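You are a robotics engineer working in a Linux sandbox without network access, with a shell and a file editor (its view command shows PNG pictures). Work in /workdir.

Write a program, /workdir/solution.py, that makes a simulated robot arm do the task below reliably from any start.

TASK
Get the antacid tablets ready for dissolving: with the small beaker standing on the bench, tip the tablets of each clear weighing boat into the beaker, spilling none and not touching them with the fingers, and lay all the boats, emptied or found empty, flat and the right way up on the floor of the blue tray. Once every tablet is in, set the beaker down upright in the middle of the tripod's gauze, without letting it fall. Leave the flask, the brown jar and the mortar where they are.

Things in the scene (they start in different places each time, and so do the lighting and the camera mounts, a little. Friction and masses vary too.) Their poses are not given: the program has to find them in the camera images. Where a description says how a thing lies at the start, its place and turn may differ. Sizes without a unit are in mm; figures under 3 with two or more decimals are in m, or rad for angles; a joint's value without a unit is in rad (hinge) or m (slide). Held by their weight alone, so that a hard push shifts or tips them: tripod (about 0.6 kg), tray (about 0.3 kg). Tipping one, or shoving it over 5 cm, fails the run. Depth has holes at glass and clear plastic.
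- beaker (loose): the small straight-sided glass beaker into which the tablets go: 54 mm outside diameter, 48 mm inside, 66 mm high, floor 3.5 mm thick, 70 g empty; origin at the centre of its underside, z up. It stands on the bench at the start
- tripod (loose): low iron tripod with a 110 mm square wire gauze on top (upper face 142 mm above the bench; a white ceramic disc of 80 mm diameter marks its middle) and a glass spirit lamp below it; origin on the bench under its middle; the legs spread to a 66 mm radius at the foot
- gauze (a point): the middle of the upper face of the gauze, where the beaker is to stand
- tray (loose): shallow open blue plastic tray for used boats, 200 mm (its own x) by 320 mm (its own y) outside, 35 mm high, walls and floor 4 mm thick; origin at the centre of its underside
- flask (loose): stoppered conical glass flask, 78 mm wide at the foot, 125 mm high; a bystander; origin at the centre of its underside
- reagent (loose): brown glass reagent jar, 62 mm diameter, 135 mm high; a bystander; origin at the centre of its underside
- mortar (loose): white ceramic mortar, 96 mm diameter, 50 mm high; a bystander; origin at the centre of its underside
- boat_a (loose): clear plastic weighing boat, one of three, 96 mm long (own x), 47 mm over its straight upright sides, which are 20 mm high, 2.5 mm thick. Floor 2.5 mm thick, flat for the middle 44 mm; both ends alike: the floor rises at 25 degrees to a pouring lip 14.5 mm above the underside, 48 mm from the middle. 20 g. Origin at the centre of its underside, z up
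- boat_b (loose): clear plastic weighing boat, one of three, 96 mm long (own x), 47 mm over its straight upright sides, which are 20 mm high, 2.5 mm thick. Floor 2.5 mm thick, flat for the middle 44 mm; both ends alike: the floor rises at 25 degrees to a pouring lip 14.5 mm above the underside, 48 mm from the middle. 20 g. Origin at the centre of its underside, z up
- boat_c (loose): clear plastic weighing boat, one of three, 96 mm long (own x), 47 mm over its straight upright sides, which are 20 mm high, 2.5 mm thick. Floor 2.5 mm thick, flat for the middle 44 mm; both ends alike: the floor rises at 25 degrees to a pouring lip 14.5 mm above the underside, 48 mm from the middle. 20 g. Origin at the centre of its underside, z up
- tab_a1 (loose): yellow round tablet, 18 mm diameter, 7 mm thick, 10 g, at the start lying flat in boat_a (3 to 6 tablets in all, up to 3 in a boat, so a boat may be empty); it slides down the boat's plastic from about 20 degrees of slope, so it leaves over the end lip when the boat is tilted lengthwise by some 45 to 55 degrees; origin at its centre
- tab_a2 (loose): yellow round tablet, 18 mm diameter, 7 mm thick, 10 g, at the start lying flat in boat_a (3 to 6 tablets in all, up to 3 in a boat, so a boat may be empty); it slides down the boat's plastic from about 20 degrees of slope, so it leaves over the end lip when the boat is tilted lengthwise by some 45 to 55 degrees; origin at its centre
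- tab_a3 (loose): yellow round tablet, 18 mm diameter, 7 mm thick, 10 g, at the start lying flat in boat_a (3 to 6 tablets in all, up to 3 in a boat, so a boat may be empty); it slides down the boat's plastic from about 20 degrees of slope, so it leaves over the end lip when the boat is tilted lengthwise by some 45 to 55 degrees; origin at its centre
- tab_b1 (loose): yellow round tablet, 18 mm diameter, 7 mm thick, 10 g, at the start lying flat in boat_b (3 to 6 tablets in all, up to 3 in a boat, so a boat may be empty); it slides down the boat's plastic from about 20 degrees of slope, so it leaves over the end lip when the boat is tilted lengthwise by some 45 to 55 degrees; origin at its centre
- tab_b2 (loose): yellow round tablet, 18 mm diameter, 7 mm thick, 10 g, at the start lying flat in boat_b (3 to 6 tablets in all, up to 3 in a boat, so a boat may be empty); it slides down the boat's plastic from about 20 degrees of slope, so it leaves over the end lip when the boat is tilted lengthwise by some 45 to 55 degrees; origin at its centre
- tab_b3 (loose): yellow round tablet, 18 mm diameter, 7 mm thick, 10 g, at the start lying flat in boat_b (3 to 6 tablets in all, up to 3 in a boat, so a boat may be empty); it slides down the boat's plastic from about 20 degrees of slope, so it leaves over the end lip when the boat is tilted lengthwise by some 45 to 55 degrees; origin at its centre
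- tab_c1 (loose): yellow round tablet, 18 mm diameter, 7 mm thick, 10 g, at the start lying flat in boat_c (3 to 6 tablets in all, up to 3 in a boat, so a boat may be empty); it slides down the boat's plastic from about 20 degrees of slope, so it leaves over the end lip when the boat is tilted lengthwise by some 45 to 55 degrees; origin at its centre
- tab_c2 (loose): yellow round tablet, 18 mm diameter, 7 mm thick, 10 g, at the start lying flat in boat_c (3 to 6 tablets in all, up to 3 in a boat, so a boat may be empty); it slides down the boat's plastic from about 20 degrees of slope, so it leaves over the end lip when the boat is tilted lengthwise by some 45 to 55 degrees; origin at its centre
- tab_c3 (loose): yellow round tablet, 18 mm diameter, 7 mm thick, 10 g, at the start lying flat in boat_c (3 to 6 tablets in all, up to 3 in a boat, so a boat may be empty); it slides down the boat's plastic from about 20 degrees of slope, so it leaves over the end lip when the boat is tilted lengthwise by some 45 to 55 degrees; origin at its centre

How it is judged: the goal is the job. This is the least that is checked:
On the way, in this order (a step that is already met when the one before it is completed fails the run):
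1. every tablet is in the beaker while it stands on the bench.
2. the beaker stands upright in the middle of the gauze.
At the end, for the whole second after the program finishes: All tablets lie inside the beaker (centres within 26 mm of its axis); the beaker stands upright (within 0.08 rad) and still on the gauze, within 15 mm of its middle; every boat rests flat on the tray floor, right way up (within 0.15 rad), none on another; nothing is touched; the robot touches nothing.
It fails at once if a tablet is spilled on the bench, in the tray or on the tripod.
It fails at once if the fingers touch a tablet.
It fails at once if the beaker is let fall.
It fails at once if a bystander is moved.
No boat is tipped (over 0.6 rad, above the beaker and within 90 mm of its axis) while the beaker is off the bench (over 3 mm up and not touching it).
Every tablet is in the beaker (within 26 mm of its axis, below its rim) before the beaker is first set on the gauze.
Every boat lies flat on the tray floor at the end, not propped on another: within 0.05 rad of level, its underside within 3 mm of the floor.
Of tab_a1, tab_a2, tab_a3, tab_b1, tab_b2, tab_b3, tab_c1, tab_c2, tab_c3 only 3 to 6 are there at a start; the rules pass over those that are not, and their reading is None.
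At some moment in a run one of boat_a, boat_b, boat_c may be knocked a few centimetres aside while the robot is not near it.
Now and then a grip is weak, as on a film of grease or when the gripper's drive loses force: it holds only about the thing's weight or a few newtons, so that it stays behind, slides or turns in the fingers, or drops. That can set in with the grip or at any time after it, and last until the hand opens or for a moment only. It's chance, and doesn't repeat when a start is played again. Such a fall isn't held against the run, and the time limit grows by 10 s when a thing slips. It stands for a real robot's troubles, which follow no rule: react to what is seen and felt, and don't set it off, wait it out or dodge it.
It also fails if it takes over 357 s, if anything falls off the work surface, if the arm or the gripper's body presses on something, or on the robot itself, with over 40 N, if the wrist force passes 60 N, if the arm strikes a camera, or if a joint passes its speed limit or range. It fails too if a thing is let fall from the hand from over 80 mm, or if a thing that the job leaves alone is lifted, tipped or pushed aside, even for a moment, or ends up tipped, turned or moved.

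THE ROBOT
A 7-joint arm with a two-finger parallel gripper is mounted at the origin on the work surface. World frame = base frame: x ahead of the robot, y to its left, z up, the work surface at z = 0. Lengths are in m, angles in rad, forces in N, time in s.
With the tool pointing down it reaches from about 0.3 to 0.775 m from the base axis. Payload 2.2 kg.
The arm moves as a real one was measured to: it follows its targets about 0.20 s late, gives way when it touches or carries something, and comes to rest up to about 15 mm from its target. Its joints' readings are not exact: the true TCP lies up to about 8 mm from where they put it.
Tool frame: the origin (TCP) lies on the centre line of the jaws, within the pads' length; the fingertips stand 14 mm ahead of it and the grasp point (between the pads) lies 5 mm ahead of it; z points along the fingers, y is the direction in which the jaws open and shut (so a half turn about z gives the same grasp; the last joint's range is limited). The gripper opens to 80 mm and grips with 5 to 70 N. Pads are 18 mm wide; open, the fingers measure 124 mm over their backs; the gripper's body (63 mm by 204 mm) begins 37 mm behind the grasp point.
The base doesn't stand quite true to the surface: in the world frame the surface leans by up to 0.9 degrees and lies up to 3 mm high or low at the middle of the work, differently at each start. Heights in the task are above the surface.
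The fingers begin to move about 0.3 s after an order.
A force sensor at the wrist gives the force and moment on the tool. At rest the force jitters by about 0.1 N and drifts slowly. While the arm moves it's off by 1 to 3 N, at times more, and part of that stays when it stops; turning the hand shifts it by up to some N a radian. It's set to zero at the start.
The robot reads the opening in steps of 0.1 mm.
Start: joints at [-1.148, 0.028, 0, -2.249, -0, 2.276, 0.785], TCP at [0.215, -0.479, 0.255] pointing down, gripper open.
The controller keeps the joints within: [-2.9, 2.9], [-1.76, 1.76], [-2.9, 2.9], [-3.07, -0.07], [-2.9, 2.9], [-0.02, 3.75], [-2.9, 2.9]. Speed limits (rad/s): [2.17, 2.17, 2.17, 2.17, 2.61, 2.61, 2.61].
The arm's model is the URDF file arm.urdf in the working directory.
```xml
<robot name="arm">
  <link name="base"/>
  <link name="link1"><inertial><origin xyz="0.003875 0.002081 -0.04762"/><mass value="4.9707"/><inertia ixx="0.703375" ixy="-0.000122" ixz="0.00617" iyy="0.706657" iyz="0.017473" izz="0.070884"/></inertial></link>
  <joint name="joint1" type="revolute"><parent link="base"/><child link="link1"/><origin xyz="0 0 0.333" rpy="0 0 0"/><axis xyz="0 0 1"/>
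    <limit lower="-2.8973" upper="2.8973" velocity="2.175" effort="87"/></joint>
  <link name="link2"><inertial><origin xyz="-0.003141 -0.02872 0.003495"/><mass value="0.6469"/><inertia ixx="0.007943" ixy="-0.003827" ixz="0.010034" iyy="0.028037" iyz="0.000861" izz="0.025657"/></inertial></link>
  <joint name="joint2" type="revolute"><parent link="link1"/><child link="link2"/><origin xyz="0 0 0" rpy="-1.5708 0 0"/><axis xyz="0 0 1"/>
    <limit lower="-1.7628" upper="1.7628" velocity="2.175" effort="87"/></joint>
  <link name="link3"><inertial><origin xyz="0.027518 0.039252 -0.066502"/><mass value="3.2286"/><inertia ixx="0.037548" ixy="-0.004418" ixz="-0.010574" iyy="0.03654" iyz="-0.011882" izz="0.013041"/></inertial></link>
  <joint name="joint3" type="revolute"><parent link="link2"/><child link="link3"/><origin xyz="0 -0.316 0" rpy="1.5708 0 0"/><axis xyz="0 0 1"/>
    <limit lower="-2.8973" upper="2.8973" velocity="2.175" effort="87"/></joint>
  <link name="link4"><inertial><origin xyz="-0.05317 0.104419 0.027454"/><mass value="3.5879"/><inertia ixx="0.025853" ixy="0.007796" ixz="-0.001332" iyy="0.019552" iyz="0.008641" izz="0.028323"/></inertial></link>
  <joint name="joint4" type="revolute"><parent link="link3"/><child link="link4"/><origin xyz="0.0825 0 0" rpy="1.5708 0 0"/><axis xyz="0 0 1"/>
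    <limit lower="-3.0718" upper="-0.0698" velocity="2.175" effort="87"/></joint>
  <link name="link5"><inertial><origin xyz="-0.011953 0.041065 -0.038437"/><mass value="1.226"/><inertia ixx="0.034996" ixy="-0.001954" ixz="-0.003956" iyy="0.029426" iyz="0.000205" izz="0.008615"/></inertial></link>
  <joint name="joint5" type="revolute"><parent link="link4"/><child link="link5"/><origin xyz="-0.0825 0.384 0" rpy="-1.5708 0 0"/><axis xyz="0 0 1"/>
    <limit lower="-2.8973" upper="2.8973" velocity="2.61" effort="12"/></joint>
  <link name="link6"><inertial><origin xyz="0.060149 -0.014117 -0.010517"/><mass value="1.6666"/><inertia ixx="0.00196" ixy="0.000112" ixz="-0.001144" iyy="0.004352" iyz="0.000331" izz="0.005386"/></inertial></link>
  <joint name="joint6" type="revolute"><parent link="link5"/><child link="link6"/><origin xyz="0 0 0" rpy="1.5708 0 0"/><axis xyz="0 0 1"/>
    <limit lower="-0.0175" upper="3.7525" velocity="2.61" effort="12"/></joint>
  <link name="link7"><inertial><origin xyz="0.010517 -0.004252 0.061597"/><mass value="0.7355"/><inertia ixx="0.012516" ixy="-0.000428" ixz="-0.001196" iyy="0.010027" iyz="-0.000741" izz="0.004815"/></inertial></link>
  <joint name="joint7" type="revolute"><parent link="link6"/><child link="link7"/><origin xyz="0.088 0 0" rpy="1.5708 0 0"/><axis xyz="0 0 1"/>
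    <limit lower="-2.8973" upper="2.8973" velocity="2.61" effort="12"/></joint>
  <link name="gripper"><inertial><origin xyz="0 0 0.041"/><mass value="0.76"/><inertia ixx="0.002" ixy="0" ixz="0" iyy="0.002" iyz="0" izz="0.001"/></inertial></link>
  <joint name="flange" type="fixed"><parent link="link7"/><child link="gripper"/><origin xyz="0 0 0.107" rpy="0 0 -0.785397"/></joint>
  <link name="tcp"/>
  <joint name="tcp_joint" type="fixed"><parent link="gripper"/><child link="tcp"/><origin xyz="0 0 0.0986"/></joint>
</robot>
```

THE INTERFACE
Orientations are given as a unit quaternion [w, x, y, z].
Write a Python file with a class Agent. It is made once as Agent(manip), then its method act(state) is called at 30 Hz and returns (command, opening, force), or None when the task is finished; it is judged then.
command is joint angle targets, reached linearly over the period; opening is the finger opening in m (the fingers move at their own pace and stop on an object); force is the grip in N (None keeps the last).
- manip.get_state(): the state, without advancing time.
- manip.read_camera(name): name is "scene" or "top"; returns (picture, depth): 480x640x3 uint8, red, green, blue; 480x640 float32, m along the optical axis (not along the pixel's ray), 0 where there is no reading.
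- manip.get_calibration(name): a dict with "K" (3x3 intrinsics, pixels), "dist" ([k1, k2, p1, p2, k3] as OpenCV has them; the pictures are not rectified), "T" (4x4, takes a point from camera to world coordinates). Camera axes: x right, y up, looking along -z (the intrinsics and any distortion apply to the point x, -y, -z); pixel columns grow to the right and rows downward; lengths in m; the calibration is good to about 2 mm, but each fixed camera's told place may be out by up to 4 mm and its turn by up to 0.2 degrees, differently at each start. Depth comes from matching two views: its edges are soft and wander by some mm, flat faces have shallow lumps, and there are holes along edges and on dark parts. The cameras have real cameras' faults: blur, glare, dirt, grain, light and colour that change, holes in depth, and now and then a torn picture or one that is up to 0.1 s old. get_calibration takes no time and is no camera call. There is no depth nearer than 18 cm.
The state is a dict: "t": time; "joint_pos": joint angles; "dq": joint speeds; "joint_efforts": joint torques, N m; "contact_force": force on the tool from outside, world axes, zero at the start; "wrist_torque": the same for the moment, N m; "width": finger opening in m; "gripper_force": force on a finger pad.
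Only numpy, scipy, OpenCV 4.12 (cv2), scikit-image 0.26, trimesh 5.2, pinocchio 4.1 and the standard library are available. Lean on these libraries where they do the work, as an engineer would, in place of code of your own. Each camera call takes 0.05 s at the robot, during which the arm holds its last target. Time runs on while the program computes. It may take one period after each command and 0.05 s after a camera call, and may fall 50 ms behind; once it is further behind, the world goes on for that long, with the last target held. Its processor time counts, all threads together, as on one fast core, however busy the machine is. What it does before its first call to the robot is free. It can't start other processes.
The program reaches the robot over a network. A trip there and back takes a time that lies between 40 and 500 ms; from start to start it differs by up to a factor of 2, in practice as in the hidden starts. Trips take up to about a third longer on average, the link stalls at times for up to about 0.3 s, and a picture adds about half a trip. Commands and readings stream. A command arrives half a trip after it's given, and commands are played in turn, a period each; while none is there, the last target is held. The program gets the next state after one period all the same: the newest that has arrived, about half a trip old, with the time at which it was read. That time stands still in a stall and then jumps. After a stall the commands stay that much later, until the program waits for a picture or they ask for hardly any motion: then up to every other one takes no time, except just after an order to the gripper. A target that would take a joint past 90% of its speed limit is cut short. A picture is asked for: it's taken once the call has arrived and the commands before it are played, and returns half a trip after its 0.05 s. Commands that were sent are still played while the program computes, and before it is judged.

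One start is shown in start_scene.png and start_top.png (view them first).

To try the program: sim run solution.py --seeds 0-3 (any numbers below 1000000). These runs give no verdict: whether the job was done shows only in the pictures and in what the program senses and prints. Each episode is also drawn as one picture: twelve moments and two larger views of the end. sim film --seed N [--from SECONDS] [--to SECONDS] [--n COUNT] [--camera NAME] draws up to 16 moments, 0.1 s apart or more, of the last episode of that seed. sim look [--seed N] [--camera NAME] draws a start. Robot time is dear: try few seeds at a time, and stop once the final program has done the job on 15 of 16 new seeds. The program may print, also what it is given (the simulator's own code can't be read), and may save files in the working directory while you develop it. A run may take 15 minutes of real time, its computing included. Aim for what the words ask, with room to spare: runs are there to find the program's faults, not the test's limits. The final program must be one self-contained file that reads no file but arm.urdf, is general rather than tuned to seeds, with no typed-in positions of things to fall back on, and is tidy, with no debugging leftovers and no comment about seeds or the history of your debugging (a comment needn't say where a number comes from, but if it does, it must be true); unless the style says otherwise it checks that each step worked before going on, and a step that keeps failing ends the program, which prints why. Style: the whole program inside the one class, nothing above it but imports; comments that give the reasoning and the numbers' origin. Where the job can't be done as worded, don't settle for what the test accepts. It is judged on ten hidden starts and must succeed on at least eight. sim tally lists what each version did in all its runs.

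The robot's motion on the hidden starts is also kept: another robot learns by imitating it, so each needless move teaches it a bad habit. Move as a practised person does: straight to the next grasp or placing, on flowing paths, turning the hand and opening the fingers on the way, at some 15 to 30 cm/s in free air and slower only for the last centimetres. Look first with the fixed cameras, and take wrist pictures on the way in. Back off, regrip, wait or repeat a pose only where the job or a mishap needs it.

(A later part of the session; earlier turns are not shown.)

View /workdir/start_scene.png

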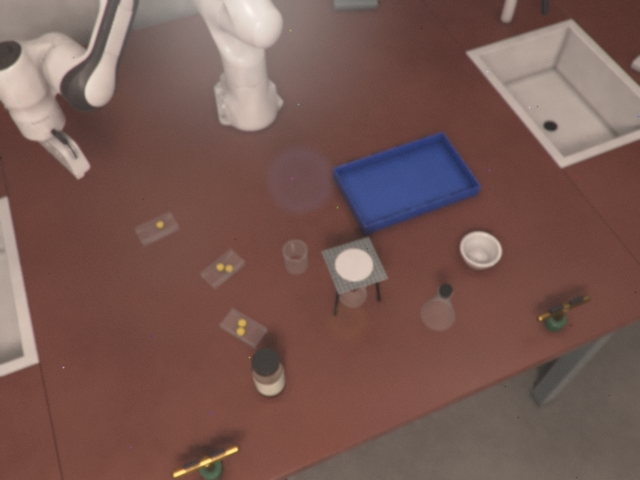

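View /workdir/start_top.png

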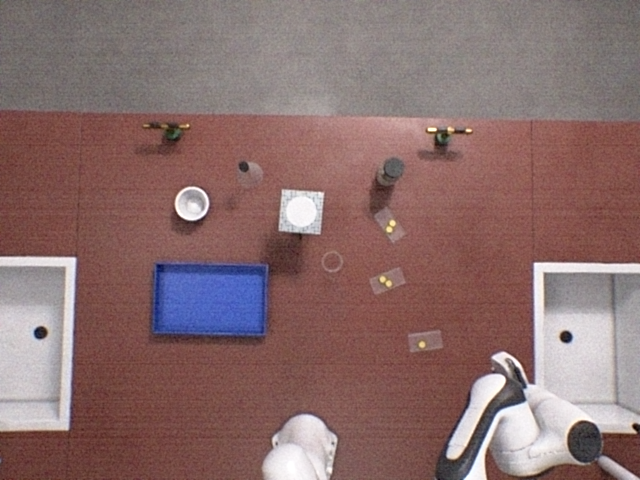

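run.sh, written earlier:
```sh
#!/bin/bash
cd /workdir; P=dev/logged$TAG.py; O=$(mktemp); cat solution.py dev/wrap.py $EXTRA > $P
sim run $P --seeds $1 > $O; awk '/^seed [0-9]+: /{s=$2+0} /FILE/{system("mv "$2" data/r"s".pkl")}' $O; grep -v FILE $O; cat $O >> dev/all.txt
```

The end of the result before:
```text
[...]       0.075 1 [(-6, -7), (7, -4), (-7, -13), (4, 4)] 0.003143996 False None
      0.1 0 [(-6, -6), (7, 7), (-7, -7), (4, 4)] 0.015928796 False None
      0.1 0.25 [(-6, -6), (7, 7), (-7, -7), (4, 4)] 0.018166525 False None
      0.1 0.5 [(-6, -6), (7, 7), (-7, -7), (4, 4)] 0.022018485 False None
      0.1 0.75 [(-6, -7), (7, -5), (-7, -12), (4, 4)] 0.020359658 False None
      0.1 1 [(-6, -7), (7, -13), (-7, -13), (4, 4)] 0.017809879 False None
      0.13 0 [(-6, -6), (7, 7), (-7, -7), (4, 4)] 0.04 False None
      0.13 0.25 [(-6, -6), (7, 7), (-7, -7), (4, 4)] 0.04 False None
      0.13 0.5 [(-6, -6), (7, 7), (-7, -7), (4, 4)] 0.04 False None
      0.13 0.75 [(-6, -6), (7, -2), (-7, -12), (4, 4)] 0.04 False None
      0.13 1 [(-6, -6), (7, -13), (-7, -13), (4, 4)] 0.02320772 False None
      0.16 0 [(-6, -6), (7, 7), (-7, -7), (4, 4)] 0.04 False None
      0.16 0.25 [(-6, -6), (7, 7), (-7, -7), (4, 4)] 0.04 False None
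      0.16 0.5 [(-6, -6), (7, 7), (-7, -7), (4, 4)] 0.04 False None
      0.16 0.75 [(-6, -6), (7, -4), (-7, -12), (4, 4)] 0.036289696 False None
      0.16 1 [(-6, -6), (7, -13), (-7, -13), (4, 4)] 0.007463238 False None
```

```bash
cd /workdir && export OMP_NUM_THREADS=1; sed -i 's/for L in (.075,.1,.13,.16)/for L in (.03,.04,.05,.06)/; s/\[:2\]:/[:1]:/; s/(0,.25,.5,.75,1)/(0,-.25,-.5,.5)/' dev/dbg3.py; python3 dev/dbg3.py 31
```

```text
Giving up: the hand can't get at a boat without striking something
31 38s cpu [0.74 0.72 0.32] room 19 63 z200 q5 0.9 q3 0.3 q6 3.3 
      [b1 l12 k0 s1 r29 see0.6 pour-81 r16 v1.0] LLL [b1 l12 k0 s1 r40 see0.8 pour-81 r16 v1.0]
[ 0.64 -0.26  0.01 -1.68  0.87] [-0.6   1.19  0.02 -1.06  0.75  1.71  1.55] namespace(entry=array([ 0.63, -0.31,  0.06, -1.68,  0.87]), x=array([ 0.63, -0.31,  0.06, -1.68,  0.87]), seen=np.float64(0.9230769230769231), camera='top') True
      0.03 0 [(-6, -6), (7, 7), (-7, -7), (4, 4)] -0.028546698 False None
      0.03 -0.25 [(-6, -7), (7, 7), (-7, -7), (4, 4)] -0.02901147 True [-0.71  1.32  0.01 -0.7   0.69  1.47  1.63]
      0.03 -0.5 [(-6, -6), (7, 7), (-7, -7), (4, 0)] -0.03024708 True [-0.72  1.36  0.01 -0.67  0.69  1.47  1.61]
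      0.03 0.5 [(-6, -6), (7, 7), (-7, -7), (4, 4)] -0.027542043 False None
      0.04 0 [(-6, -6), (7, 7), (-7, -7), (4, 4)] -0.025761247 False None
      0.04 -0.25 [(-6, -7), (7, 7), (-7, -7), (4, 4)] -0.026443541 True [-0.72  1.38  0.02 -0.6   0.69  1.43  1.65]
      0.04 -0.5 [(-6, -6), (7, 7), (-7, -7), (4, -1)] -0.027418327 True [-0.72  1.26  0.01 -0.81  0.69  1.5   1.59]
      0.04 0.5 [(-6, -6), (7, 7), (-7, -7), (4, 4)] -0.023454092 False None
      0.05 0 [(-6, -6), (7, 7), (-7, -7), (4, 4)] -0.017824523 False None
      0.05 -0.25 [(-6, -7), (7, 7), (-7, -7), (4, 4)] -0.019844025 False None
      0.05 -0.5 [(-6, -6), (7, 7), (-7, -7), (4, -2)] -0.023174703 True [-0.73  1.27  0.01 -0.79  0.68  1.48  1.58]
      0.05 0.5 [(-6, -6), (7, 7), (-7, -7), (4, 4)] -0.01645445 False None
      0.06 0 [(-6, -6), (7, 7), (-7, -7), (4, 4)] -0.010018706 False None
      0.06 -0.25 [(-6, -7), (7, 7), (-7, -7), (4, 4)] -0.013967093 False None
      0.06 -0.5 [(-6, -6), (7, 7), (-7, -7), (4, -3)] -0.015582407 True [-0.75  1.29  0.01 -0.76  0.67  1.47  1.58]
      0.06 0.5 [(-6, -6), (7, 7), (-7, -7), (4, 4)] -0.009384979 False None
```

```bash
cd /workdir && export OMP_NUM_THREADS=1; python3 - <<'E'
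import sys;sys.path.insert(0,'dev');from ed import *
method('choose_pull','''
    def choose_pull(self, boat, x, q):
        """For a boat hemmed in by tall things, which the 204 mm body can't straddle: a grip on its
        very end, leaning far back and askew if need be, and a slide to where a plain grasp fits."""
        obstacles = self.obstacles(boat)
        grasps = self.boat_grasps(boat.T, backs=(0.012, 0.024, 0.032, 0.039), leans=(0, 15, 30, 42, 50),
                                  skews=(0, -12, 12, -22, 22))
        for g, room in zip(grasps, self.clearance([g.x for g in grasps], obstacles, 0.08)):
            g.room = room
            g.cost = 300 * max(0, self.ROOM - room) + 0.06 * abs(g.skew) + 0.2 * abs(g.x[3] - x[3])
            g.cost += 1200 * g.back ** 2 + 0.0004 * g.lean ** 2
        bystanders = obstacles[obstacles[:, 3] > 0]
        for g in sorted(grasps, key=lambda g: g.cost):
            # A light skewed grip mostly jams on the boat as it lies, but may swing it into line.
            swung = self.flat(g.x[:3], np.radians(g.skew)) @ self.pose(-g.x[:3]) @ g.T
            jammed, in_line = (self.hold(g.x, T, g.sign, boat) for T in (g.T, swung))
            if g.room < -0.012 or self.clearance(g.x, bystanders, 0.08, in_line)[0] < 0.006:
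                continue
            qs = self.reach_from_above(x, g.x, q)
            g.hover = None if qs is None else self.hover_for(g.x, qs[-1], boat, obstacles)
            if g.hover is None or not self.can_fly([g.hover.x, g.hover.entry, g.x]):
                continue
            # At the end of the arm's reach the hand must lose some lean as it goes. The bench
            # keeps the boat level meanwhile, and the pads turn on its sides.
            for lean_kept, length, turn in itertools.product((1, 0.5), (0.05, 0.075, 0.1, 0.13),
                                                             (0, 0.5, -0.5, 1.0, -1.0, 1.6, -1.6)):
                slide = -length * self.heading(self.yaw_of(swung) + turn)
                g.end = self.moved(g.x, slide) * [1, 1, 1, 1, lean_kept]
                xs = self.between([g.x, g.end], 0.012)
                # The boat may start within the tripod's cone, between two legs, but must not go deeper.
                rims = self.carry_points(g.T, self.boat_rim)[:, :2] + (xs - g.x)[:, None, :2]
                rooms = (self.clearance(xs, obstacles, 0.08), self.clearance(xs, bystanders, 0.08, in_line),
                         self.clearance(xs, obstacles, 0.06, jammed),
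                         np.linalg.norm(rims - self.gauze[:2, 3], axis=2).min(1) - 0.068)
                if any(room.min() < min(room[0], self.ROOM) - 0.002 for room in rooms):
                    continue
                g.after = self.pose(slide) @ g.T
                if any(p.room > self.ROOM + 0.005 and p.back < 0.02 for p in self.plain_grasps(boat, g.after)):
                    out = self.way_out(g.end, obstacles, self.OPEN)
                    if self.can_fly([g.hover.x, g.hover.entry, g.x, g.end, out]):
                        return g
        return None
''')
edit("return score.max() > 35","return score.max() > 25", "(x > 0.8) &","(x > 0.84) &")
E
python3 dev/off.py 31 2 23; grep -h stray dev/all.txt; python3 - <<'E'
import pickle,sys,numpy as np
sys.argv[1:]=[0]
exec(open('dev/off.py').read())
print(a.fittings.min(0),a.fittings.max(0),np.sort(a.fittings[:,0])[:20])
E
```

```text
31 70s cpu [0.84 0.32] room -7 27 z200 q5 1.1 q3 0.3 q6 3.3 
      [b1 l12 k0 s1 r29 see0.6 pour-81 r16 v1.0] LLL [b1 l12 k0 s1 r40 see0.8 pour-81 r16 v1.0] [b39 l50 k22 s1 r-6 see0.9] pulled a boat clear [b1 l12 k0 s1 r23 see0.5 pour-81 r16 v1.0] [beaker 1.0 0.0 r40] done
2 65s cpu [1.09] room 12 30 z146 q5 0.7 q3 0.1 q6 3.2 
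      [b19 l12 k0 s1 r40 see0.7 pour27 r20 v1.0] LLL [b19 l12 k0 s1 r40 see1.0 pour27 r20 v1.0] [b32 l15 k-22 s-1 r15 see0.5] pulled a boat clear [b19 l12 k0 s-1 r15 see0.5 pour167 r20 v1.0] [beaker 2.9 0.2 r27] done
23 69s cpu [1.   0.16 0.21] room 16 82 z230 q5 1.4 q3 1.7 q6 3.4 
      [b28 l12 k0 s1 r40 see0.7 pour26 r22 v1.0] LLL [b28 l12 k0 s1 r40 see1.0 pour26 r22 v1.0] [b12 l42 k-22 s-1 r16 see0.7] pulled a boat clear [b19 l20 k0 s1 r23 see0.5 pour46 r19 v1.0] [beaker -0.0 -0.4 r22] done
       46.8 stray 14.695
       45.6 stray 13.653
       64.3 stray 14.327
       60.4 stray 13.482
       54.4 stray 11.682
       69.1 stray 14.892
       69.1 stray 14.892
0 55s cpu [0.85 0.2 ] room 22 65 z141 q5 0.7 q3 0.1 q6 3.0 
      [b10 l12 k0 s1 r40 see0.7 pour53 r23 v1.0] ELL [b10 l12 k0 s1 r29 see0.8 pour53 r23 v1.0] [b1 l0 k0 s-1 r40 see0.7] [beaker 2.9 0.0 r24] done
[ 0.87 -0.48  0.03] [0.91 0.48 0.09] [0.87 0.87 0.87 0.88 0.88 0.88 0.88 0.88 0.88 0.88 0.88 0.88 0.88 0.88 0.88 0.88 0.88 0.88 0.88 0.88]
```

```bash
cd /workdir && cat > dev/inj.py <<'E'

_L=Agent
class Agent(_L):
    """fault injection: per successive hold, 'stay' (fingers let go during lift), 'weak' (faked low pad force in mid-carry), 'drop' (let go of an empty boat low over the tray)"""
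    def __init__(s,m):
        super().__init__(m);s.todo={'boat':['stay','weak','','late'],'beaker':['stay','weak']};s.cur=None;s.mode='';s.n=0
    def act(s,st):
        h=s.held
        if h is not None and h is not s.cur:
            s.cur=h;l=s.todo['boat' if h.boat else 'beaker'];s.mode=l.pop(0) if l else '';s.n=0;s.go=False;print('   INJECT',s.mode)
        st=dict(st);w=None
        if h is not None:
            s.n+=1
            if s.mode=='stay' and s.n<32: w=h.width+.008;st['gripper_force']=25.
            elif s.mode=='stay' and st['width']>h.width-.008: st['gripper_force']=25.
            if s.mode=='weak' and np.linalg.norm(s.x[:2]-h.grasp[:2])>.04: st['gripper_force']=8.
            if s.mode=='late' and s.in_tray(s.x[:3]) and s.x[2]<.11:
                s.k=getattr(s,'k',0)+1;st['gripper_force']=25.
                if s.k<6: w=h.width+.02
        if h is not None and s.mode=='stay' and s.n<3:
            s.n=0 if st['width']<h.width+.004 else 3
            return s.command,h.width+.008,25.
        r=super().act(st)
        return r if r is None or w is None else (r[0],w,r[2])
E
(TAG=a dev/run.sh 31 > dev/oa.txt &  TAG=b EXTRA=dev/inj.py dev/run.sh 5 > dev/ob.txt; wait); cat dev/oa.txt dev/ob.txt
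```

```text
seed 31: ran (75.98 s, 1.35 s of it while the program computed)
  peaks (forces smoothed over 0.04 s; joint_speed as a share of its limit): {'wrist_N': 12.47, 'joint_speed': 0.51}
  printed:
      0.0 s  3 of the 3 boats hold tablets
       plan b1 l12 k0 s1 [ 0.369 -0.415  0.015 -0.978 -0.209] r29 pour-81
       3.9 check 0.824 [-0.3 -1. ]
       5.4 touch -2.085
       10.8 hold 0.79 [-1.3 -1.7  2.9 -5.1]
       10.8 offset [-1.4  0.  -2.1]
       10.8 beaker 0.743 [-0.1 -0. ]
       17.6 set 1.0 [ 0.8  0.1  1.1 -1.9 -1. ]
     18.2 s  laid a boat in the tray
       plan b1 l12 k0 s1 [ 0.38  -0.292  0.015 -0.45  -0.209] r40 pour-81
       22.5 check 0.805 [-0.  -0.5]
       22.5 check 0.796 [1.6 2.2]
       28.0 hold 0.747 [-3.1 -0.4  2.2 -7.7]
       28.0 offset [-1.6  1.6 -2.1]
       28.0 beaker 0.744 [-0.5 -0.2]
       34.5 set 1.0 [ 1.7  0.9  1.  -1.1 -6.2]
     35.1 s  laid a boat in the tray
       plan b39 l50 k22 s1 [ 0.639 -0.257  0.015  1.448 -0.873] r-6 
       42.1 check 0.777 [ 3.4 -0.6]
       42.1 check 0.739 [ 6.6 -0.4]
     45.8 s  pulled a boat clear
       plan b1 l12 k0 s1 [ 0.642 -0.353  0.015  1.064 -0.209] r21 pour-81
       48.4 check 0.762 [1.  5.8]
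       plan b1 l12 k0 s1 [ 0.643 -0.347  0.015  1.196 -0.209] r26 pour-81
       56.0 hold 0.773 [-9.4  0.   1.  -5.2]
       56.0 offset [-2.2  5.6 -2.1]
       56.0 beaker 0.757 [-0.2 -1.4]
       62.4 set 1.0 [ 2.1  0.8 -0.2 -0.7 -9.4]
     62.9 s  laid a boat in the tray
       plan beaker [ 0.59  -0.059  0.048  1.047  0.   ] r39 
       67.1 check 0.816 [ 0.5 -4.2]
       67.1 stray 14.304
       67.1 gauze 0.519 [-0.9  1. ]
       71.9 set 1.0 [-0.1 -0.6  0.3  2.4  0.8]
       74.5 beaker 0.655 [0.5 1. ]
     74.5 s  set the beaker on the gauze
     74.5 s  done
seed 31 drawn, picture: /workdir/pics/film_53_31.png
1 run
seed 5: ran (84.64 s, 2.52 s of it while the program computed)
  peaks (forces smoothed over 0.04 s; joint_speed as a share of its limit): {'wrist_N': 10.96, 'joint_speed': 0.51}
  printed:
      0.0 s  2 of the 3 boats hold tablets
       plan b1 l0 k0 s1 [ 0.455 -0.427  0.015  0.639 -0.   ] r37 
       4.0 check 0.775 [1.  0.3]
       5.4 touch -2.203
       INJECT stay
      9.4 s  the load slipped out of the fingers
       12.7 beaker 0.722 [ 0. -0.]
       12.7 stray 14.894
       plan b1 l12 k0 s1 [ 0.405 -0.269  0.015  1.418 -0.209] r40 pour-24
       15.4 check 0.826 [-0.1  0.6]
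       INJECT weak
     18.5 s  the grip has gone weak: taking hold again
     20.0 s  the hand ran into something
       24.2 set 1.0 [ 1.2 -0.4 -0.   1.  -5.7]
       27.0 beaker 0.735 [-0. -0.]
       27.0 gauze 0.524 [-0. -0.]
       27.0 stray 14.853
       plan b1 l12 k0 s1 [ 0.417 -0.204  0.015  1.018 -0.209] r33 pour-24
       INJECT 
       33.3 hold 0.745 [-6.3  0.   0.2 -4.2]
       33.3 offset [-2.9  1.8 -2.2]
       33.3 beaker 0.737 [-0.2 -0.1]
       39.6 set 1.0 [ 1.   0.3  0.9 -1.4 -2.2]
     40.2 s  laid a boat in the tray
       plan b19 l20 k0 s-1 [ 0.554 -0.287  0.015 -0.991  0.349] r15 pour115
       44.8 check 0.66 [-1.4  0.7]
       44.8 check 0.779 [-0.9 -1.5]
       INJECT late
       51.2 hold 0.798 [-2.1 -0.5  0.7  0.1]
       51.2 offset [-3.6  2.2 -2.2]
       51.2 beaker 0.721 [0.5 0.1]
     58.0 s  the load slipped out of the fingers
       61.8 beaker 0.711 [ 0.7 -0.4]
       61.8 gauze 0.527 [0.3 0.7]
       61.8 stray 14.004
       plan b1 l0 k0 s1 [ 0.453 -0.425  0.015  0.633 -0.   ] r40 
       65.5 check 0.76 [1.5 0.8]
       65.5 check 0.822 [ 17.7 -38.4]
     65.5 s  a boat has been knocked aside
       INJECT 
       71.6 set 1.0 [ 0.4 -0.8 -0.2 -2.4  2. ]
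     72.2 s  laid a boat in the tray
       plan beaker [ 0.544 -0.007  0.048 -0.262  0.   ] r21 
       75.1 check 0.794 [-6.8 -0.8]
       75.1 beaker 0.774 [-0.8  0.8]
       75.1 stray 24.155
       75.1 gauze 0.525 [0.3 0.1]
       INJECT stay
     79.7 s  the load slipped out of the fingers
       82.9 beaker 0.676 [ 3.2 -0.5]
       82.9 gauze 0.487 [-0.7  0.2]
       82.9 stray 16.923
    Giving up: no grasp takes the beaker to the gauze
seed 5 drawn, picture: /workdir/pics/film_52_5.png
1 run
```

View /workdir/pics/film_53_31.png

View /workdir/pics/film_52_5.png

```bash
cd /workdir && cat dev/v.py dev/st.py; python3 dev/v.py 5 16 26; sim tally | tail -3
```

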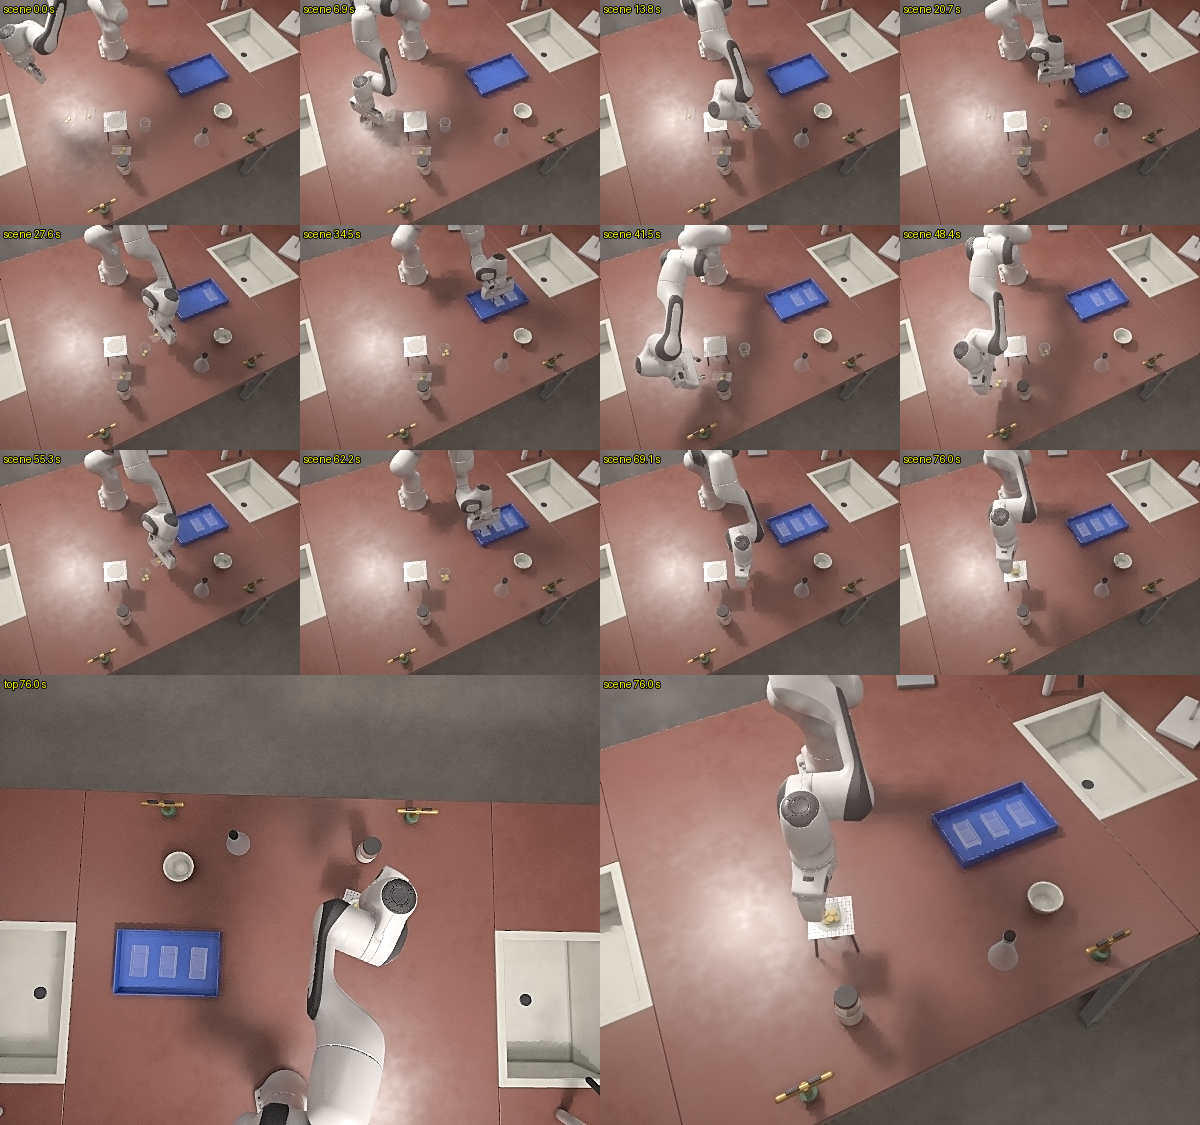

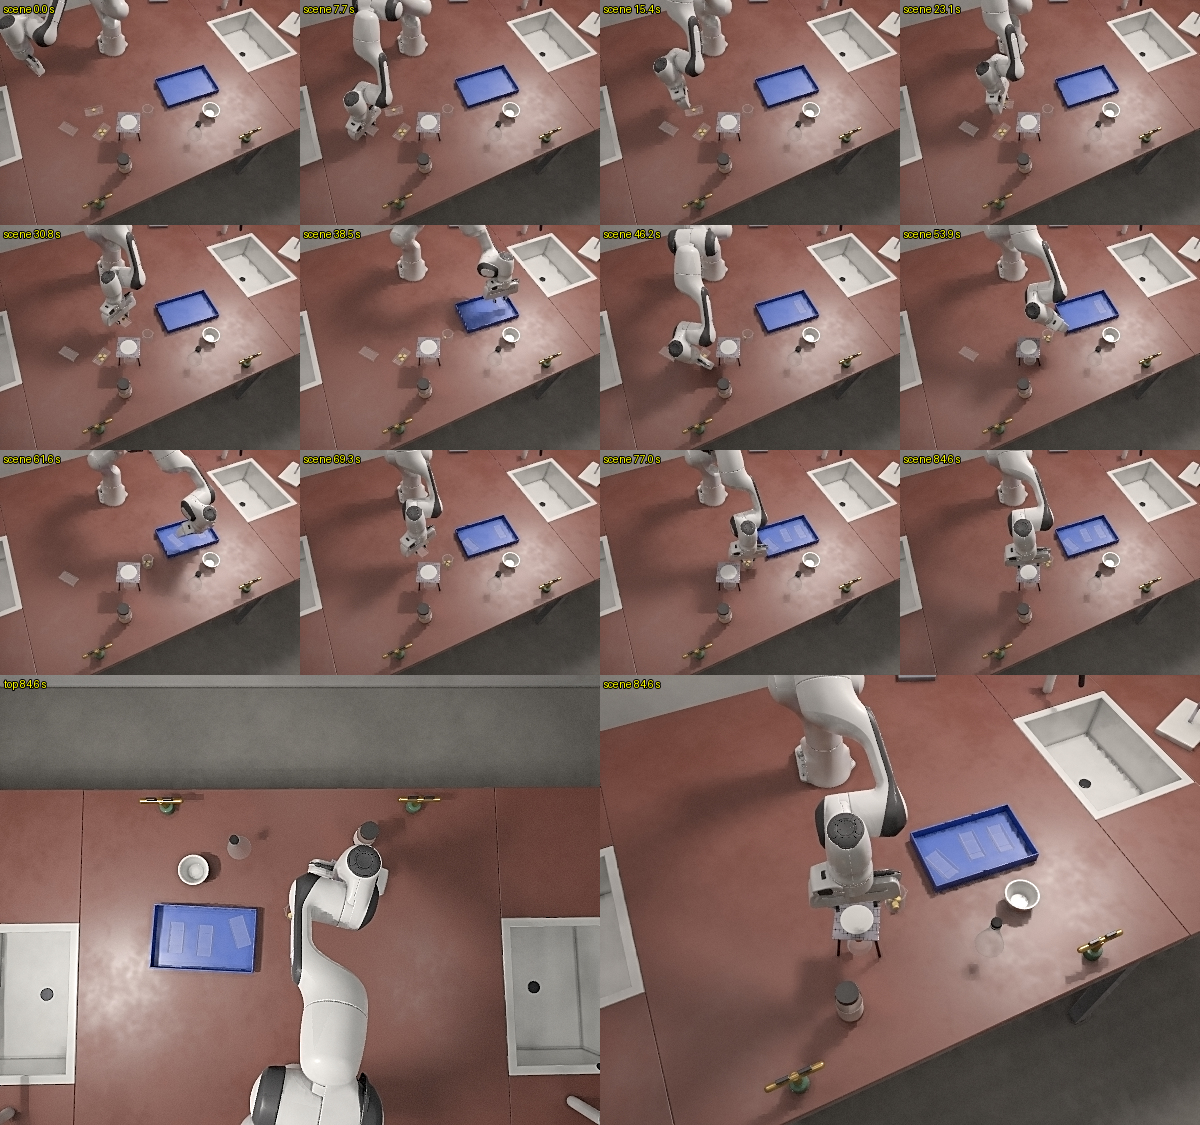

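```text
import sys,pickle,numpy as np,cv2
sys.path.insert(0,'dev');from plot import plot
r=pickle.load(open(f'data/r{sys.argv[1]}.pkl','rb'));L=r['log'];g=lambda n:np.array([l[n] for l in L]);t=g('t')+np.arange(len(L))*1e-6
sl=slice(None) if len(sys.argv)<3 else (t>float(sys.argv[2]))&(t<float(sys.argv[3]))
X=g('x');P=g('at')[:,:3,3];R=g('at')[:,:3,:3]
# cross-track error: nearest of the recent reference points
E=[];A=[]
for i in range(len(L)):
    w=X[max(0,i-28):i+1];w=np.vstack([w[:-1]+u*(w[1:]-w[:-1]) for u in(0,.25,.5,.75)]+[w[-1:]]);pit=np.arctan2(-R[i,2,0],-R[i,2,2]);k=np.argmin(np.linalg.norm(w[:,:3]-P[i],axis=1)+.02*abs(w[:,4]-pit));E.append(P[i]-w[k,:3]);A.append([pit-w[k,4],R[i,2,1]])
plot([(n,t[sl],np.array(y)[sl]) for n,y in[('xyz',P),('yaw pitch',X[:,3:]),('cross err mm',np.array(E)*1e3),('pitch roll err deg',np.degrees(A)),('dq',g('dq')),('force',g('contact_force')),('width mm',np.c_[g('w'),g('width')]*1e3),('grip',g('gripper_force'))]],'pics/a.png')
rows=[]
for k,vs in r['notes']:
    rows.append(np.hstack([cv2.resize(im.astype(np.uint8),(320,320),interpolation=0) for rgb,seen,w,m in vs for im in(rgb[:,:,::-1],np.dstack([w*.5,m,seen])*255)]))
if rows: cv2.imwrite('pics/b.png',np.vstack([cv2.resize(x,(1280,320)) for x in rows]))
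S=open('dev/off.py').read();exec(S[:S.index('seeds=')])
for i in range(42):
    d=pickle.load(open(f'data/s{i}.pkl','rb'));a=Agent(M(d));a.manip.st=a.state=d['st'];a.survey();v=a.look();o=[];a.note=lambda k,x:o.append(round(float(x)))
    a.stray_tablet(v);B=a.boats
    for b in B: a.boats=[c for c in B if c is not b];a.stray_tablet(v)
    print(i,o,''.join('LE'[not b.loaded] for b in B),len(a.fittings),a.fittings.min(0),a.fittings.max(0))
version 8, dev/loggeda.py: 1 runs, on seeds 31; peak wrist force 12 N, highest fall 49 mm, largest shift of a thing to be left alone 0 mm
version 9, dev/loggedb.py: 1 runs, on seeds 5; peak wrist force 11 N, highest fall 52 mm, largest shift of a thing to be left alone 0 mm
The program as it stands hasn't run.
```

View /workdir/pics/a.png

```bash
cd /workdir && export OMP_NUM_THREADS=1; cat > dev/rp.py <<'E'
import sys,pickle,numpy as np,cv2
sys.path.insert(0,'.');from solution import Agent
np.set_printoptions(precision=3,suppress=True,linewidth=200)
r=pickle.load(open(f'data/r{sys.argv[1]}.pkl','rb'));L=r['log']
class M:
    i=0
    def get_calibration(s,n): return r['cal'][n]
    def get_state(s): return L[min(len(L)-1,r['shots'][s.i-1][1])]
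    def read_camera(s,n):
        x=r['shots'][s.i];s.i+=1;assert x[0]==n;return x[2],x[3].astype(np.float32)
a=Agent(M());a.state=L[0];a.q=np.array(L[0]['joint_pos']);a.survey();a.x=a.home=a.measured();a.home_q=a.q
print([(k,s[0],round(L[min(s[1],len(L)-1)]['t'],1)) for k,s in enumerate(r['shots'])])
E
cat > dev/d4.py <<'E'
exec(open('dev/rp.py').read())
for l in L:
    if 18.3<l['t']<20.4 : print(round(l['t'],2),l['x'],np.array(l['contact_force']),np.abs(l['dq']).max().round(2))
for l in L[-200::12]: print(round(l['t'],2),l['x'],l['width'])
print(r['beaker'],a.gauze,L[-1]['ref'])
a.beaker=r['beaker'];a.x=L[-1]['x'];a.q=L[-1]['ref'];a.offset=L[-1]['off']
print(a.arm_clearance([a.q]))
E
python3 dev/d4.py 5
```

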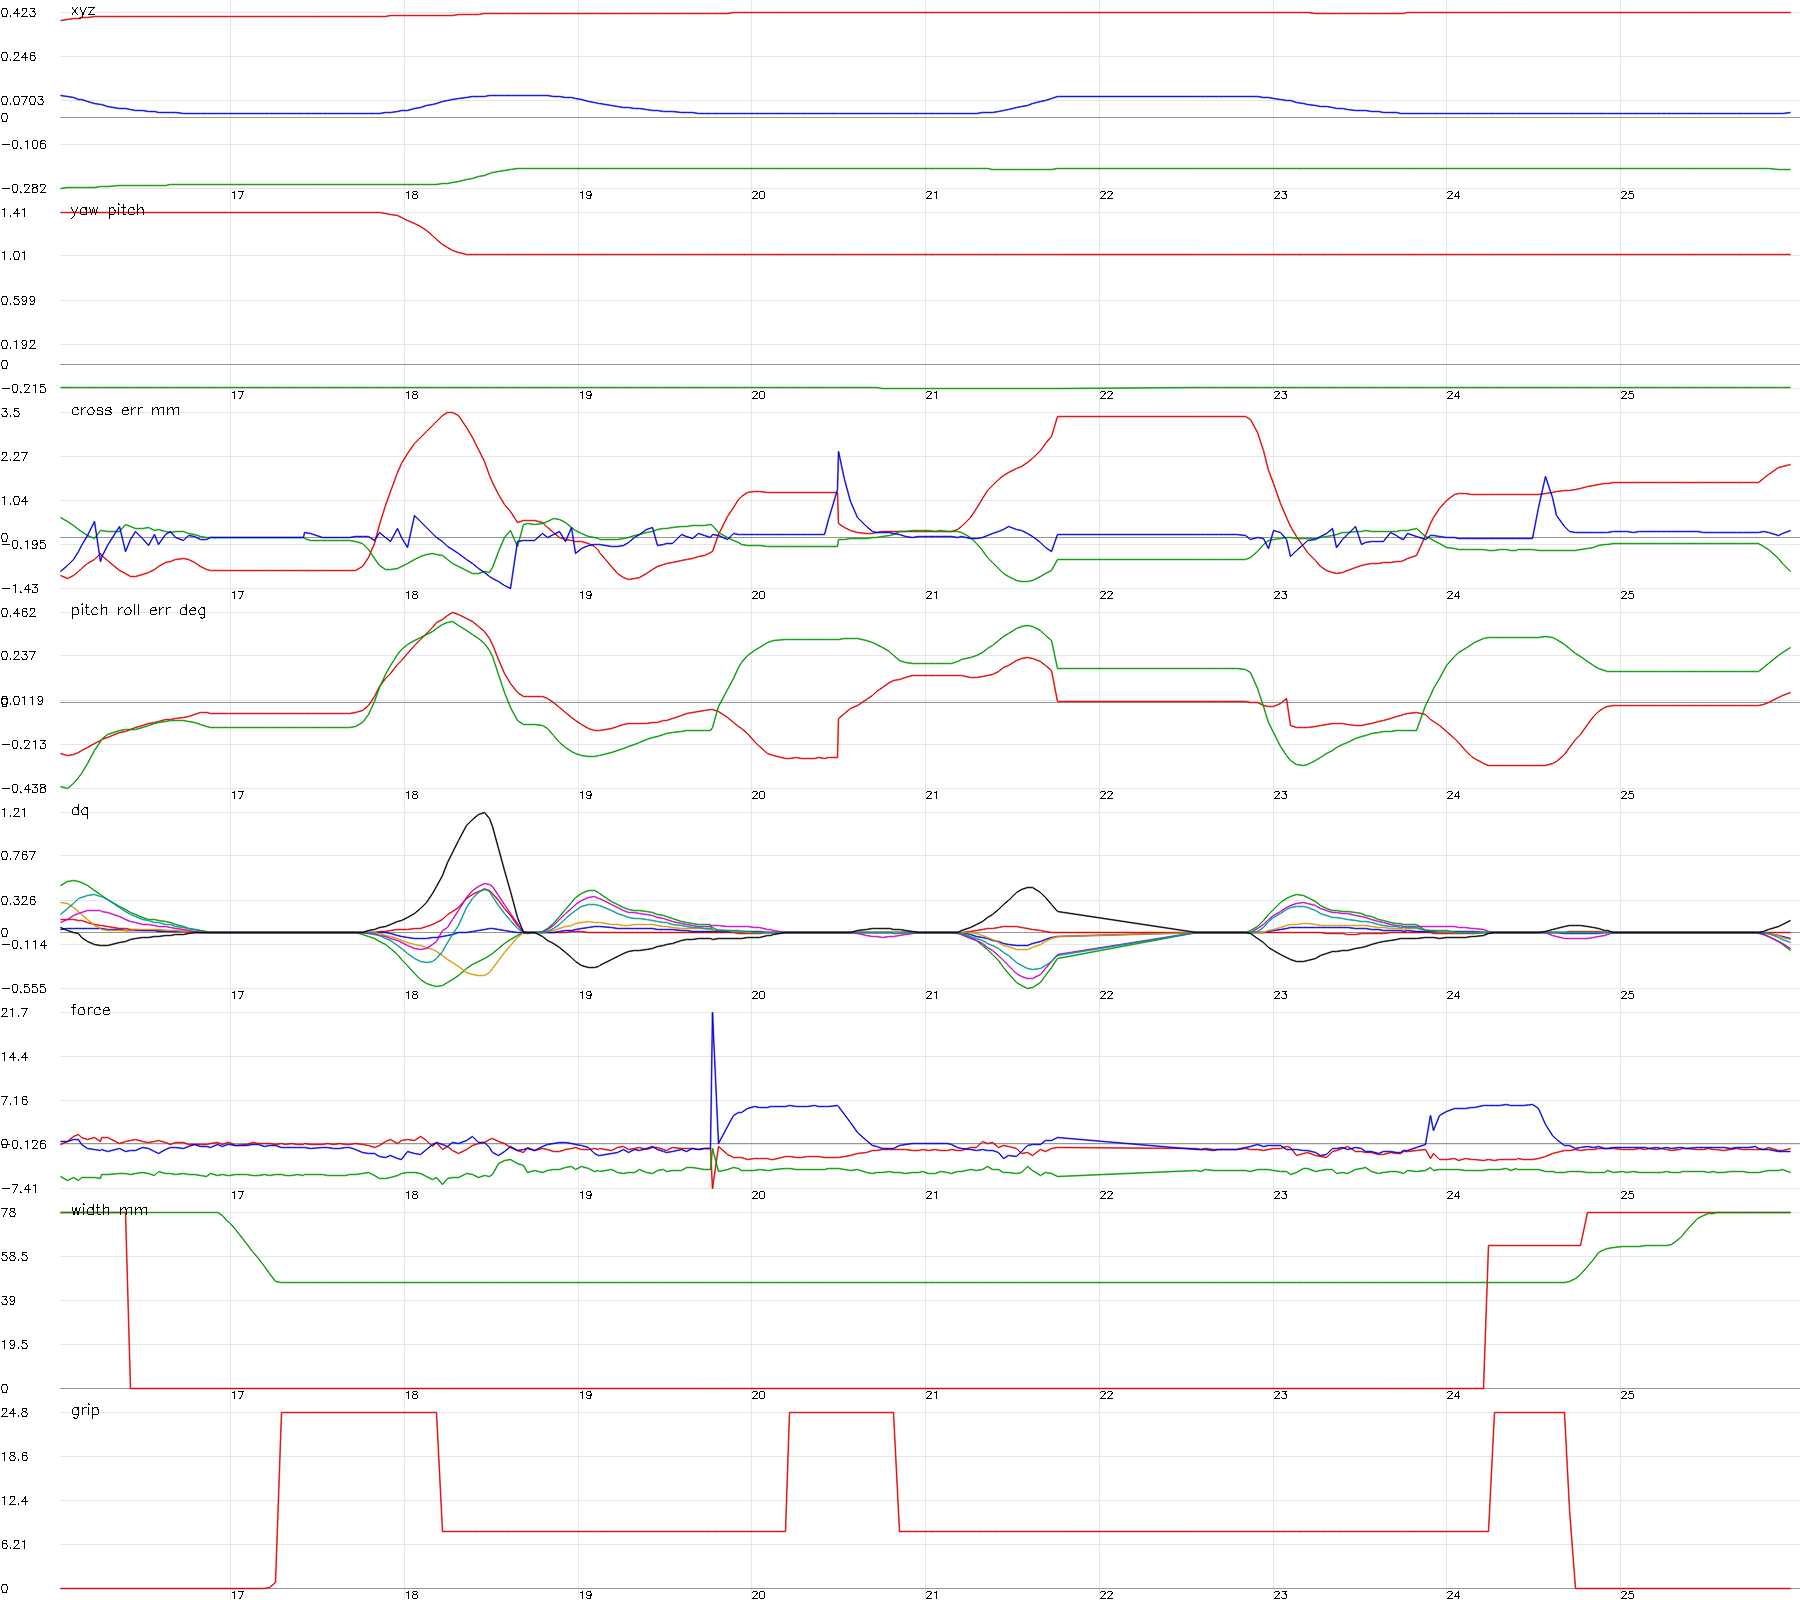

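```text
[(0, 'top', 0.0), (1, 'top', 0.0), (2, 'scene', 0.0), (3, 'scene', 0.0), (4, 'scene', 3.6), (5, 'top', 12.1), (6, 'scene', 12.1), (7, 'scene', 15.1), (8, 'top', 21.8), (9, 'scene', 21.8), (10, 'top', 26.4), (11, 'scene', 26.4), (12, 'top', 32.6), (13, 'scene', 32.6), (14, 'top', 44.5), (15, 'top', 50.6), (16, 'scene', 50.6), (17, 'top', 61.1), (18, 'scene', 61.1), (19, 'scene', 65.2), (20, 'top', 74.4), (21, 'scene', 74.4), (22, 'top', 82.3), (23, 'scene', 82.3)]
18.31 [ 0.417 -0.208  0.089  1.035 -0.21 ] [-1.752 -5.702  0.   ] 0.92
18.36 [ 0.418 -0.206  0.089  1.022 -0.21 ] [-1.111 -5.045  0.496] 1.07
18.39 [ 0.418 -0.205  0.089  1.016 -0.21 ] [-0.343 -5.233  1.093] 1.13
18.43 [ 0.418 -0.205  0.089  1.016 -0.21 ] [-0.048 -5.742  0.189] 1.18
18.46 [ 0.418 -0.205  0.089  1.016 -0.21 ] [ 0.205 -5.365  0.09 ] 1.21
18.49 [ 0.418 -0.205  0.089  1.016 -0.21 ] [ 0.553 -5.576 -0.72 ] 1.14
18.51 [ 0.418 -0.205  0.088  1.016 -0.21 ] [ 0.721 -5.161 -1.496] 1.06
18.54 [ 0.418 -0.205  0.088  1.016 -0.21 ] [ 0.292 -3.326 -2.035] 0.84
18.57 [ 0.418 -0.205  0.087  1.016 -0.21 ] [ 0.014 -2.892 -1.405] 0.62
18.61 [ 0.418 -0.205  0.085  1.016 -0.21 ] [-0.626 -2.74  -0.543] 0.41
18.65 [ 0.418 -0.205  0.082  1.016 -0.21 ] [-1.192 -3.43  -1.144] 0.15
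18.68 [ 0.418 -0.205  0.079  1.016 -0.21 ] [-1.535 -3.721 -1.062] 0.01
18.71 [ 0.418 -0.205  0.075  1.016 -0.21 ] [-0.657 -4.834 -0.918] 0.01
18.75 [ 0.418 -0.205  0.07   1.016 -0.21 ] [-1.28  -4.579 -1.149] 0.0
18.79 [ 0.418 -0.205  0.065  1.016 -0.21 ] [-0.859 -4.88  -0.493] 0.04
18.82 [ 0.418 -0.205  0.06   1.016 -0.21 ] [-0.999 -4.48  -0.154] 0.08
18.86 [ 0.418 -0.205  0.055  1.016 -0.21 ] [-1.337 -4.281 -0.048] 0.11
18.89 [ 0.418 -0.205  0.051  1.016 -0.21 ] [-1.444 -4.28   0.183] 0.16
18.93 [ 0.418 -0.205  0.047  1.016 -0.21 ] [-1.108 -4.084  0.087] 0.23
18.96 [ 0.418 -0.205  0.044  1.016 -0.21 ] [-0.873 -3.905 -0.006] 0.3
18.98 [ 0.418 -0.205  0.041  1.016 -0.21 ] [-0.771 -4.279 -0.231] 0.35
19.02 [ 0.418 -0.205  0.038  1.016 -0.21 ] [-1.088 -3.774 -0.405] 0.39
19.06 [ 0.418 -0.205  0.036  1.016 -0.21 ] [-1.087 -4.196 -0.756] 0.42
19.09 [ 0.418 -0.205  0.033  1.016 -0.21 ] [-0.929 -4.599 -1.711] 0.42
19.12 [ 0.418 -0.205  0.031  1.016 -0.21 ] [-0.957 -4.433 -1.968] 0.4
19.12 [ 0.418 -0.205  0.028  1.016 -0.21 ] [-0.82  -4.625 -2.02 ] 0.39
19.19 [ 0.418 -0.205  0.026  1.016 -0.21 ] [-1.166 -4.384 -1.751] 0.32
19.23 [ 0.418 -0.205  0.024  1.016 -0.21 ] [-0.741 -4.811 -1.593] 0.28
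19.26 [ 0.418 -0.205  0.023  1.016 -0.21 ] [-0.492 -5.029 -1.113] 0.25
19.29 [ 0.418 -0.205  0.021  1.016 -0.21 ] [-1.075 -4.865 -1.478] 0.23
19.32 [ 0.418 -0.205  0.02   1.016 -0.21 ] [-0.921 -4.767 -1.047] 0.22
19.35 [ 0.418 -0.205  0.019  1.016 -0.21 ] [-0.693 -4.323 -1.136] 0.22
19.39 [ 0.418 -0.205  0.018  1.016 -0.21 ] [-1.002 -4.889 -0.837] 0.21
19.43 [ 0.418 -0.205  0.017  1.016 -0.21 ] [-0.775 -4.981 -0.524] 0.2
19.46 [ 0.418 -0.205  0.017  1.016 -0.21 ] [-0.754 -4.545 -1.11 ] 0.19
19.49 [ 0.418 -0.205  0.016  1.016 -0.21 ] [-1.057 -4.35  -1.43 ] 0.17
19.51 [ 0.418 -0.205  0.015  1.016 -0.21 ] [-1.128 -4.658 -1.597] 0.16
19.54 [ 0.418 -0.205  0.014  1.016 -0.21 ] [-0.666 -4.515 -1.4  ] 0.14
19.59 [ 0.418 -0.205  0.013  1.016 -0.21 ] [-0.871 -4.487 -0.973] 0.11
19.62 [ 0.418 -0.205  0.012  1.016 -0.21 ] [-0.902 -3.989 -1.32 ] 0.1
19.66 [ 0.418 -0.205  0.012  1.016 -0.21 ] [-0.914 -4.078 -0.947] 0.09
19.69 [ 0.418 -0.205  0.011  1.016 -0.21 ] [-0.982 -4.221 -1.105] 0.08
19.73 [ 0.418 -0.205  0.01   1.016 -0.21 ] [-0.882 -4.319 -0.79 ] 0.08
19.76 [ 0.418 -0.205  0.009  1.016 -0.21 ] [-0.923 -4.314 -0.873] 0.08
19.77 [ 0.418 -0.205  0.009  1.016 -0.21 ] [-7.413 -0.924 21.736] 0.07
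19.81 [ 0.418 -0.205  0.008  1.016 -0.21 ] [-0.538 -4.693 -0.027] 0.07
19.86 [ 0.418 -0.205  0.008  1.016 -0.21 ] [-1.785 -4.375  2.785] 0.06
19.89 [ 0.418 -0.205  0.007  1.016 -0.21 ] [-2.376 -4.026  4.533] 0.06
19.93 [ 0.418 -0.205  0.007  1.016 -0.21 ] [-2.343 -4.212  5.042] 0.06
19.94 [ 0.418 -0.205  0.007  1.016 -0.21 ] [-2.297 -4.446  5.075] 0.06
19.98 [ 0.418 -0.205  0.007  1.016 -0.21 ] [-2.612 -4.433  5.725] 0.06
20.02 [ 0.418 -0.205  0.007  1.016 -0.21 ] [-2.596 -4.541  6.089] 0.05
20.04 [ 0.418 -0.205  0.007  1.016 -0.21 ] [-2.499 -4.431  5.878] 0.05
20.09 [ 0.418 -0.205  0.007  1.016 -0.21 ] [-2.591 -4.481  5.981] 0.03
20.11 [ 0.418 -0.205  0.007  1.016 -0.21 ] [-2.751 -4.491  6.135] 0.03
20.12 [ 0.418 -0.205  0.007  1.016 -0.21 ] [-2.654 -4.322  6.112] 0.02
20.19 [ 0.418 -0.205  0.007  1.016 -0.21 ] [-2.26  -4.19   6.126] 0.0
20.22 [ 0.418 -0.205  0.007  1.016 -0.21 ] [-2.214 -4.188  6.203] 0.0
20.26 [ 0.418 -0.205  0.007  1.016 -0.21 ] [-2.441 -4.292  6.105] 0.0
20.28 [ 0.418 -0.205  0.008  1.016 -0.211] [-2.399 -4.3    6.134] 0.0
20.32 [ 0.418 -0.205  0.008  1.016 -0.211] [-2.194 -4.268  6.152] 0.0
20.36 [ 0.418 -0.205  0.008  1.016 -0.211] [-2.256 -4.279  6.203] 0.0
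20.38 [ 0.418 -0.205  0.009  1.016 -0.212] [-2.218 -4.275  6.045] 0.0
74.2 [ 0.543 -0.006  0.118 -0.261  0.   ] 0.077976
75.47 [ 0.544 -0.007  0.114 -0.262  0.   ] 0.077976
75.86 [ 0.543 -0.006  0.068 -0.262  0.   ] 0.077976
76.27 [ 0.543 -0.006  0.048 -0.262  0.   ] 0.077976
76.63 [ 0.543 -0.006  0.048 -0.262  0.   ] 0.077976
77.03 [ 0.543 -0.006  0.048 -0.262  0.   ] 0.05244
78.1 [ 0.543 -0.006  0.064 -0.262  0.   ] 0.062016
78.5 [ 0.543 -0.006  0.161 -0.262  0.   ] 0.062016
78.88 [ 0.564 -0.044  0.23  -0.262  0.001] 0.062016
79.29 [ 0.614 -0.132  0.224 -0.262  0.005] 0.056544000000000004
79.7 [ 0.619 -0.143  0.206 -0.262  0.005] 0.016302
80.09 [ 0.619 -0.143  0.206 -0.262  0.006] 0.000456
80.47 [ 0.618 -0.143  0.206 -0.261  0.008] 0.000456
80.9 [ 0.618 -0.143  0.206 -0.261  0.008] 0.000456
81.3 [ 0.618 -0.143  0.206 -0.261  0.008] 0.026904
81.69 [ 0.618 -0.143  0.206 -0.261  0.008] 0.06612
82.1 [ 0.618 -0.143  0.206 -0.261  0.008] 0.077976
[[ 0.966  0.258  0.     0.622]
 [-0.258  0.966  0.    -0.144]
 [ 0.     0.     1.     0.   ]
 [ 0.     0.     0.     1.   ]] [[ 0.475 -0.88   0.     0.62 ]
 [ 0.88   0.475  0.    -0.143]
 [ 0.     0.     1.     0.142]
 [ 0.     0.     0.     1.   ]] [-0.222  0.408 -0.017 -1.828  0.025  2.224  0.793]
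0.22235707767203744
```

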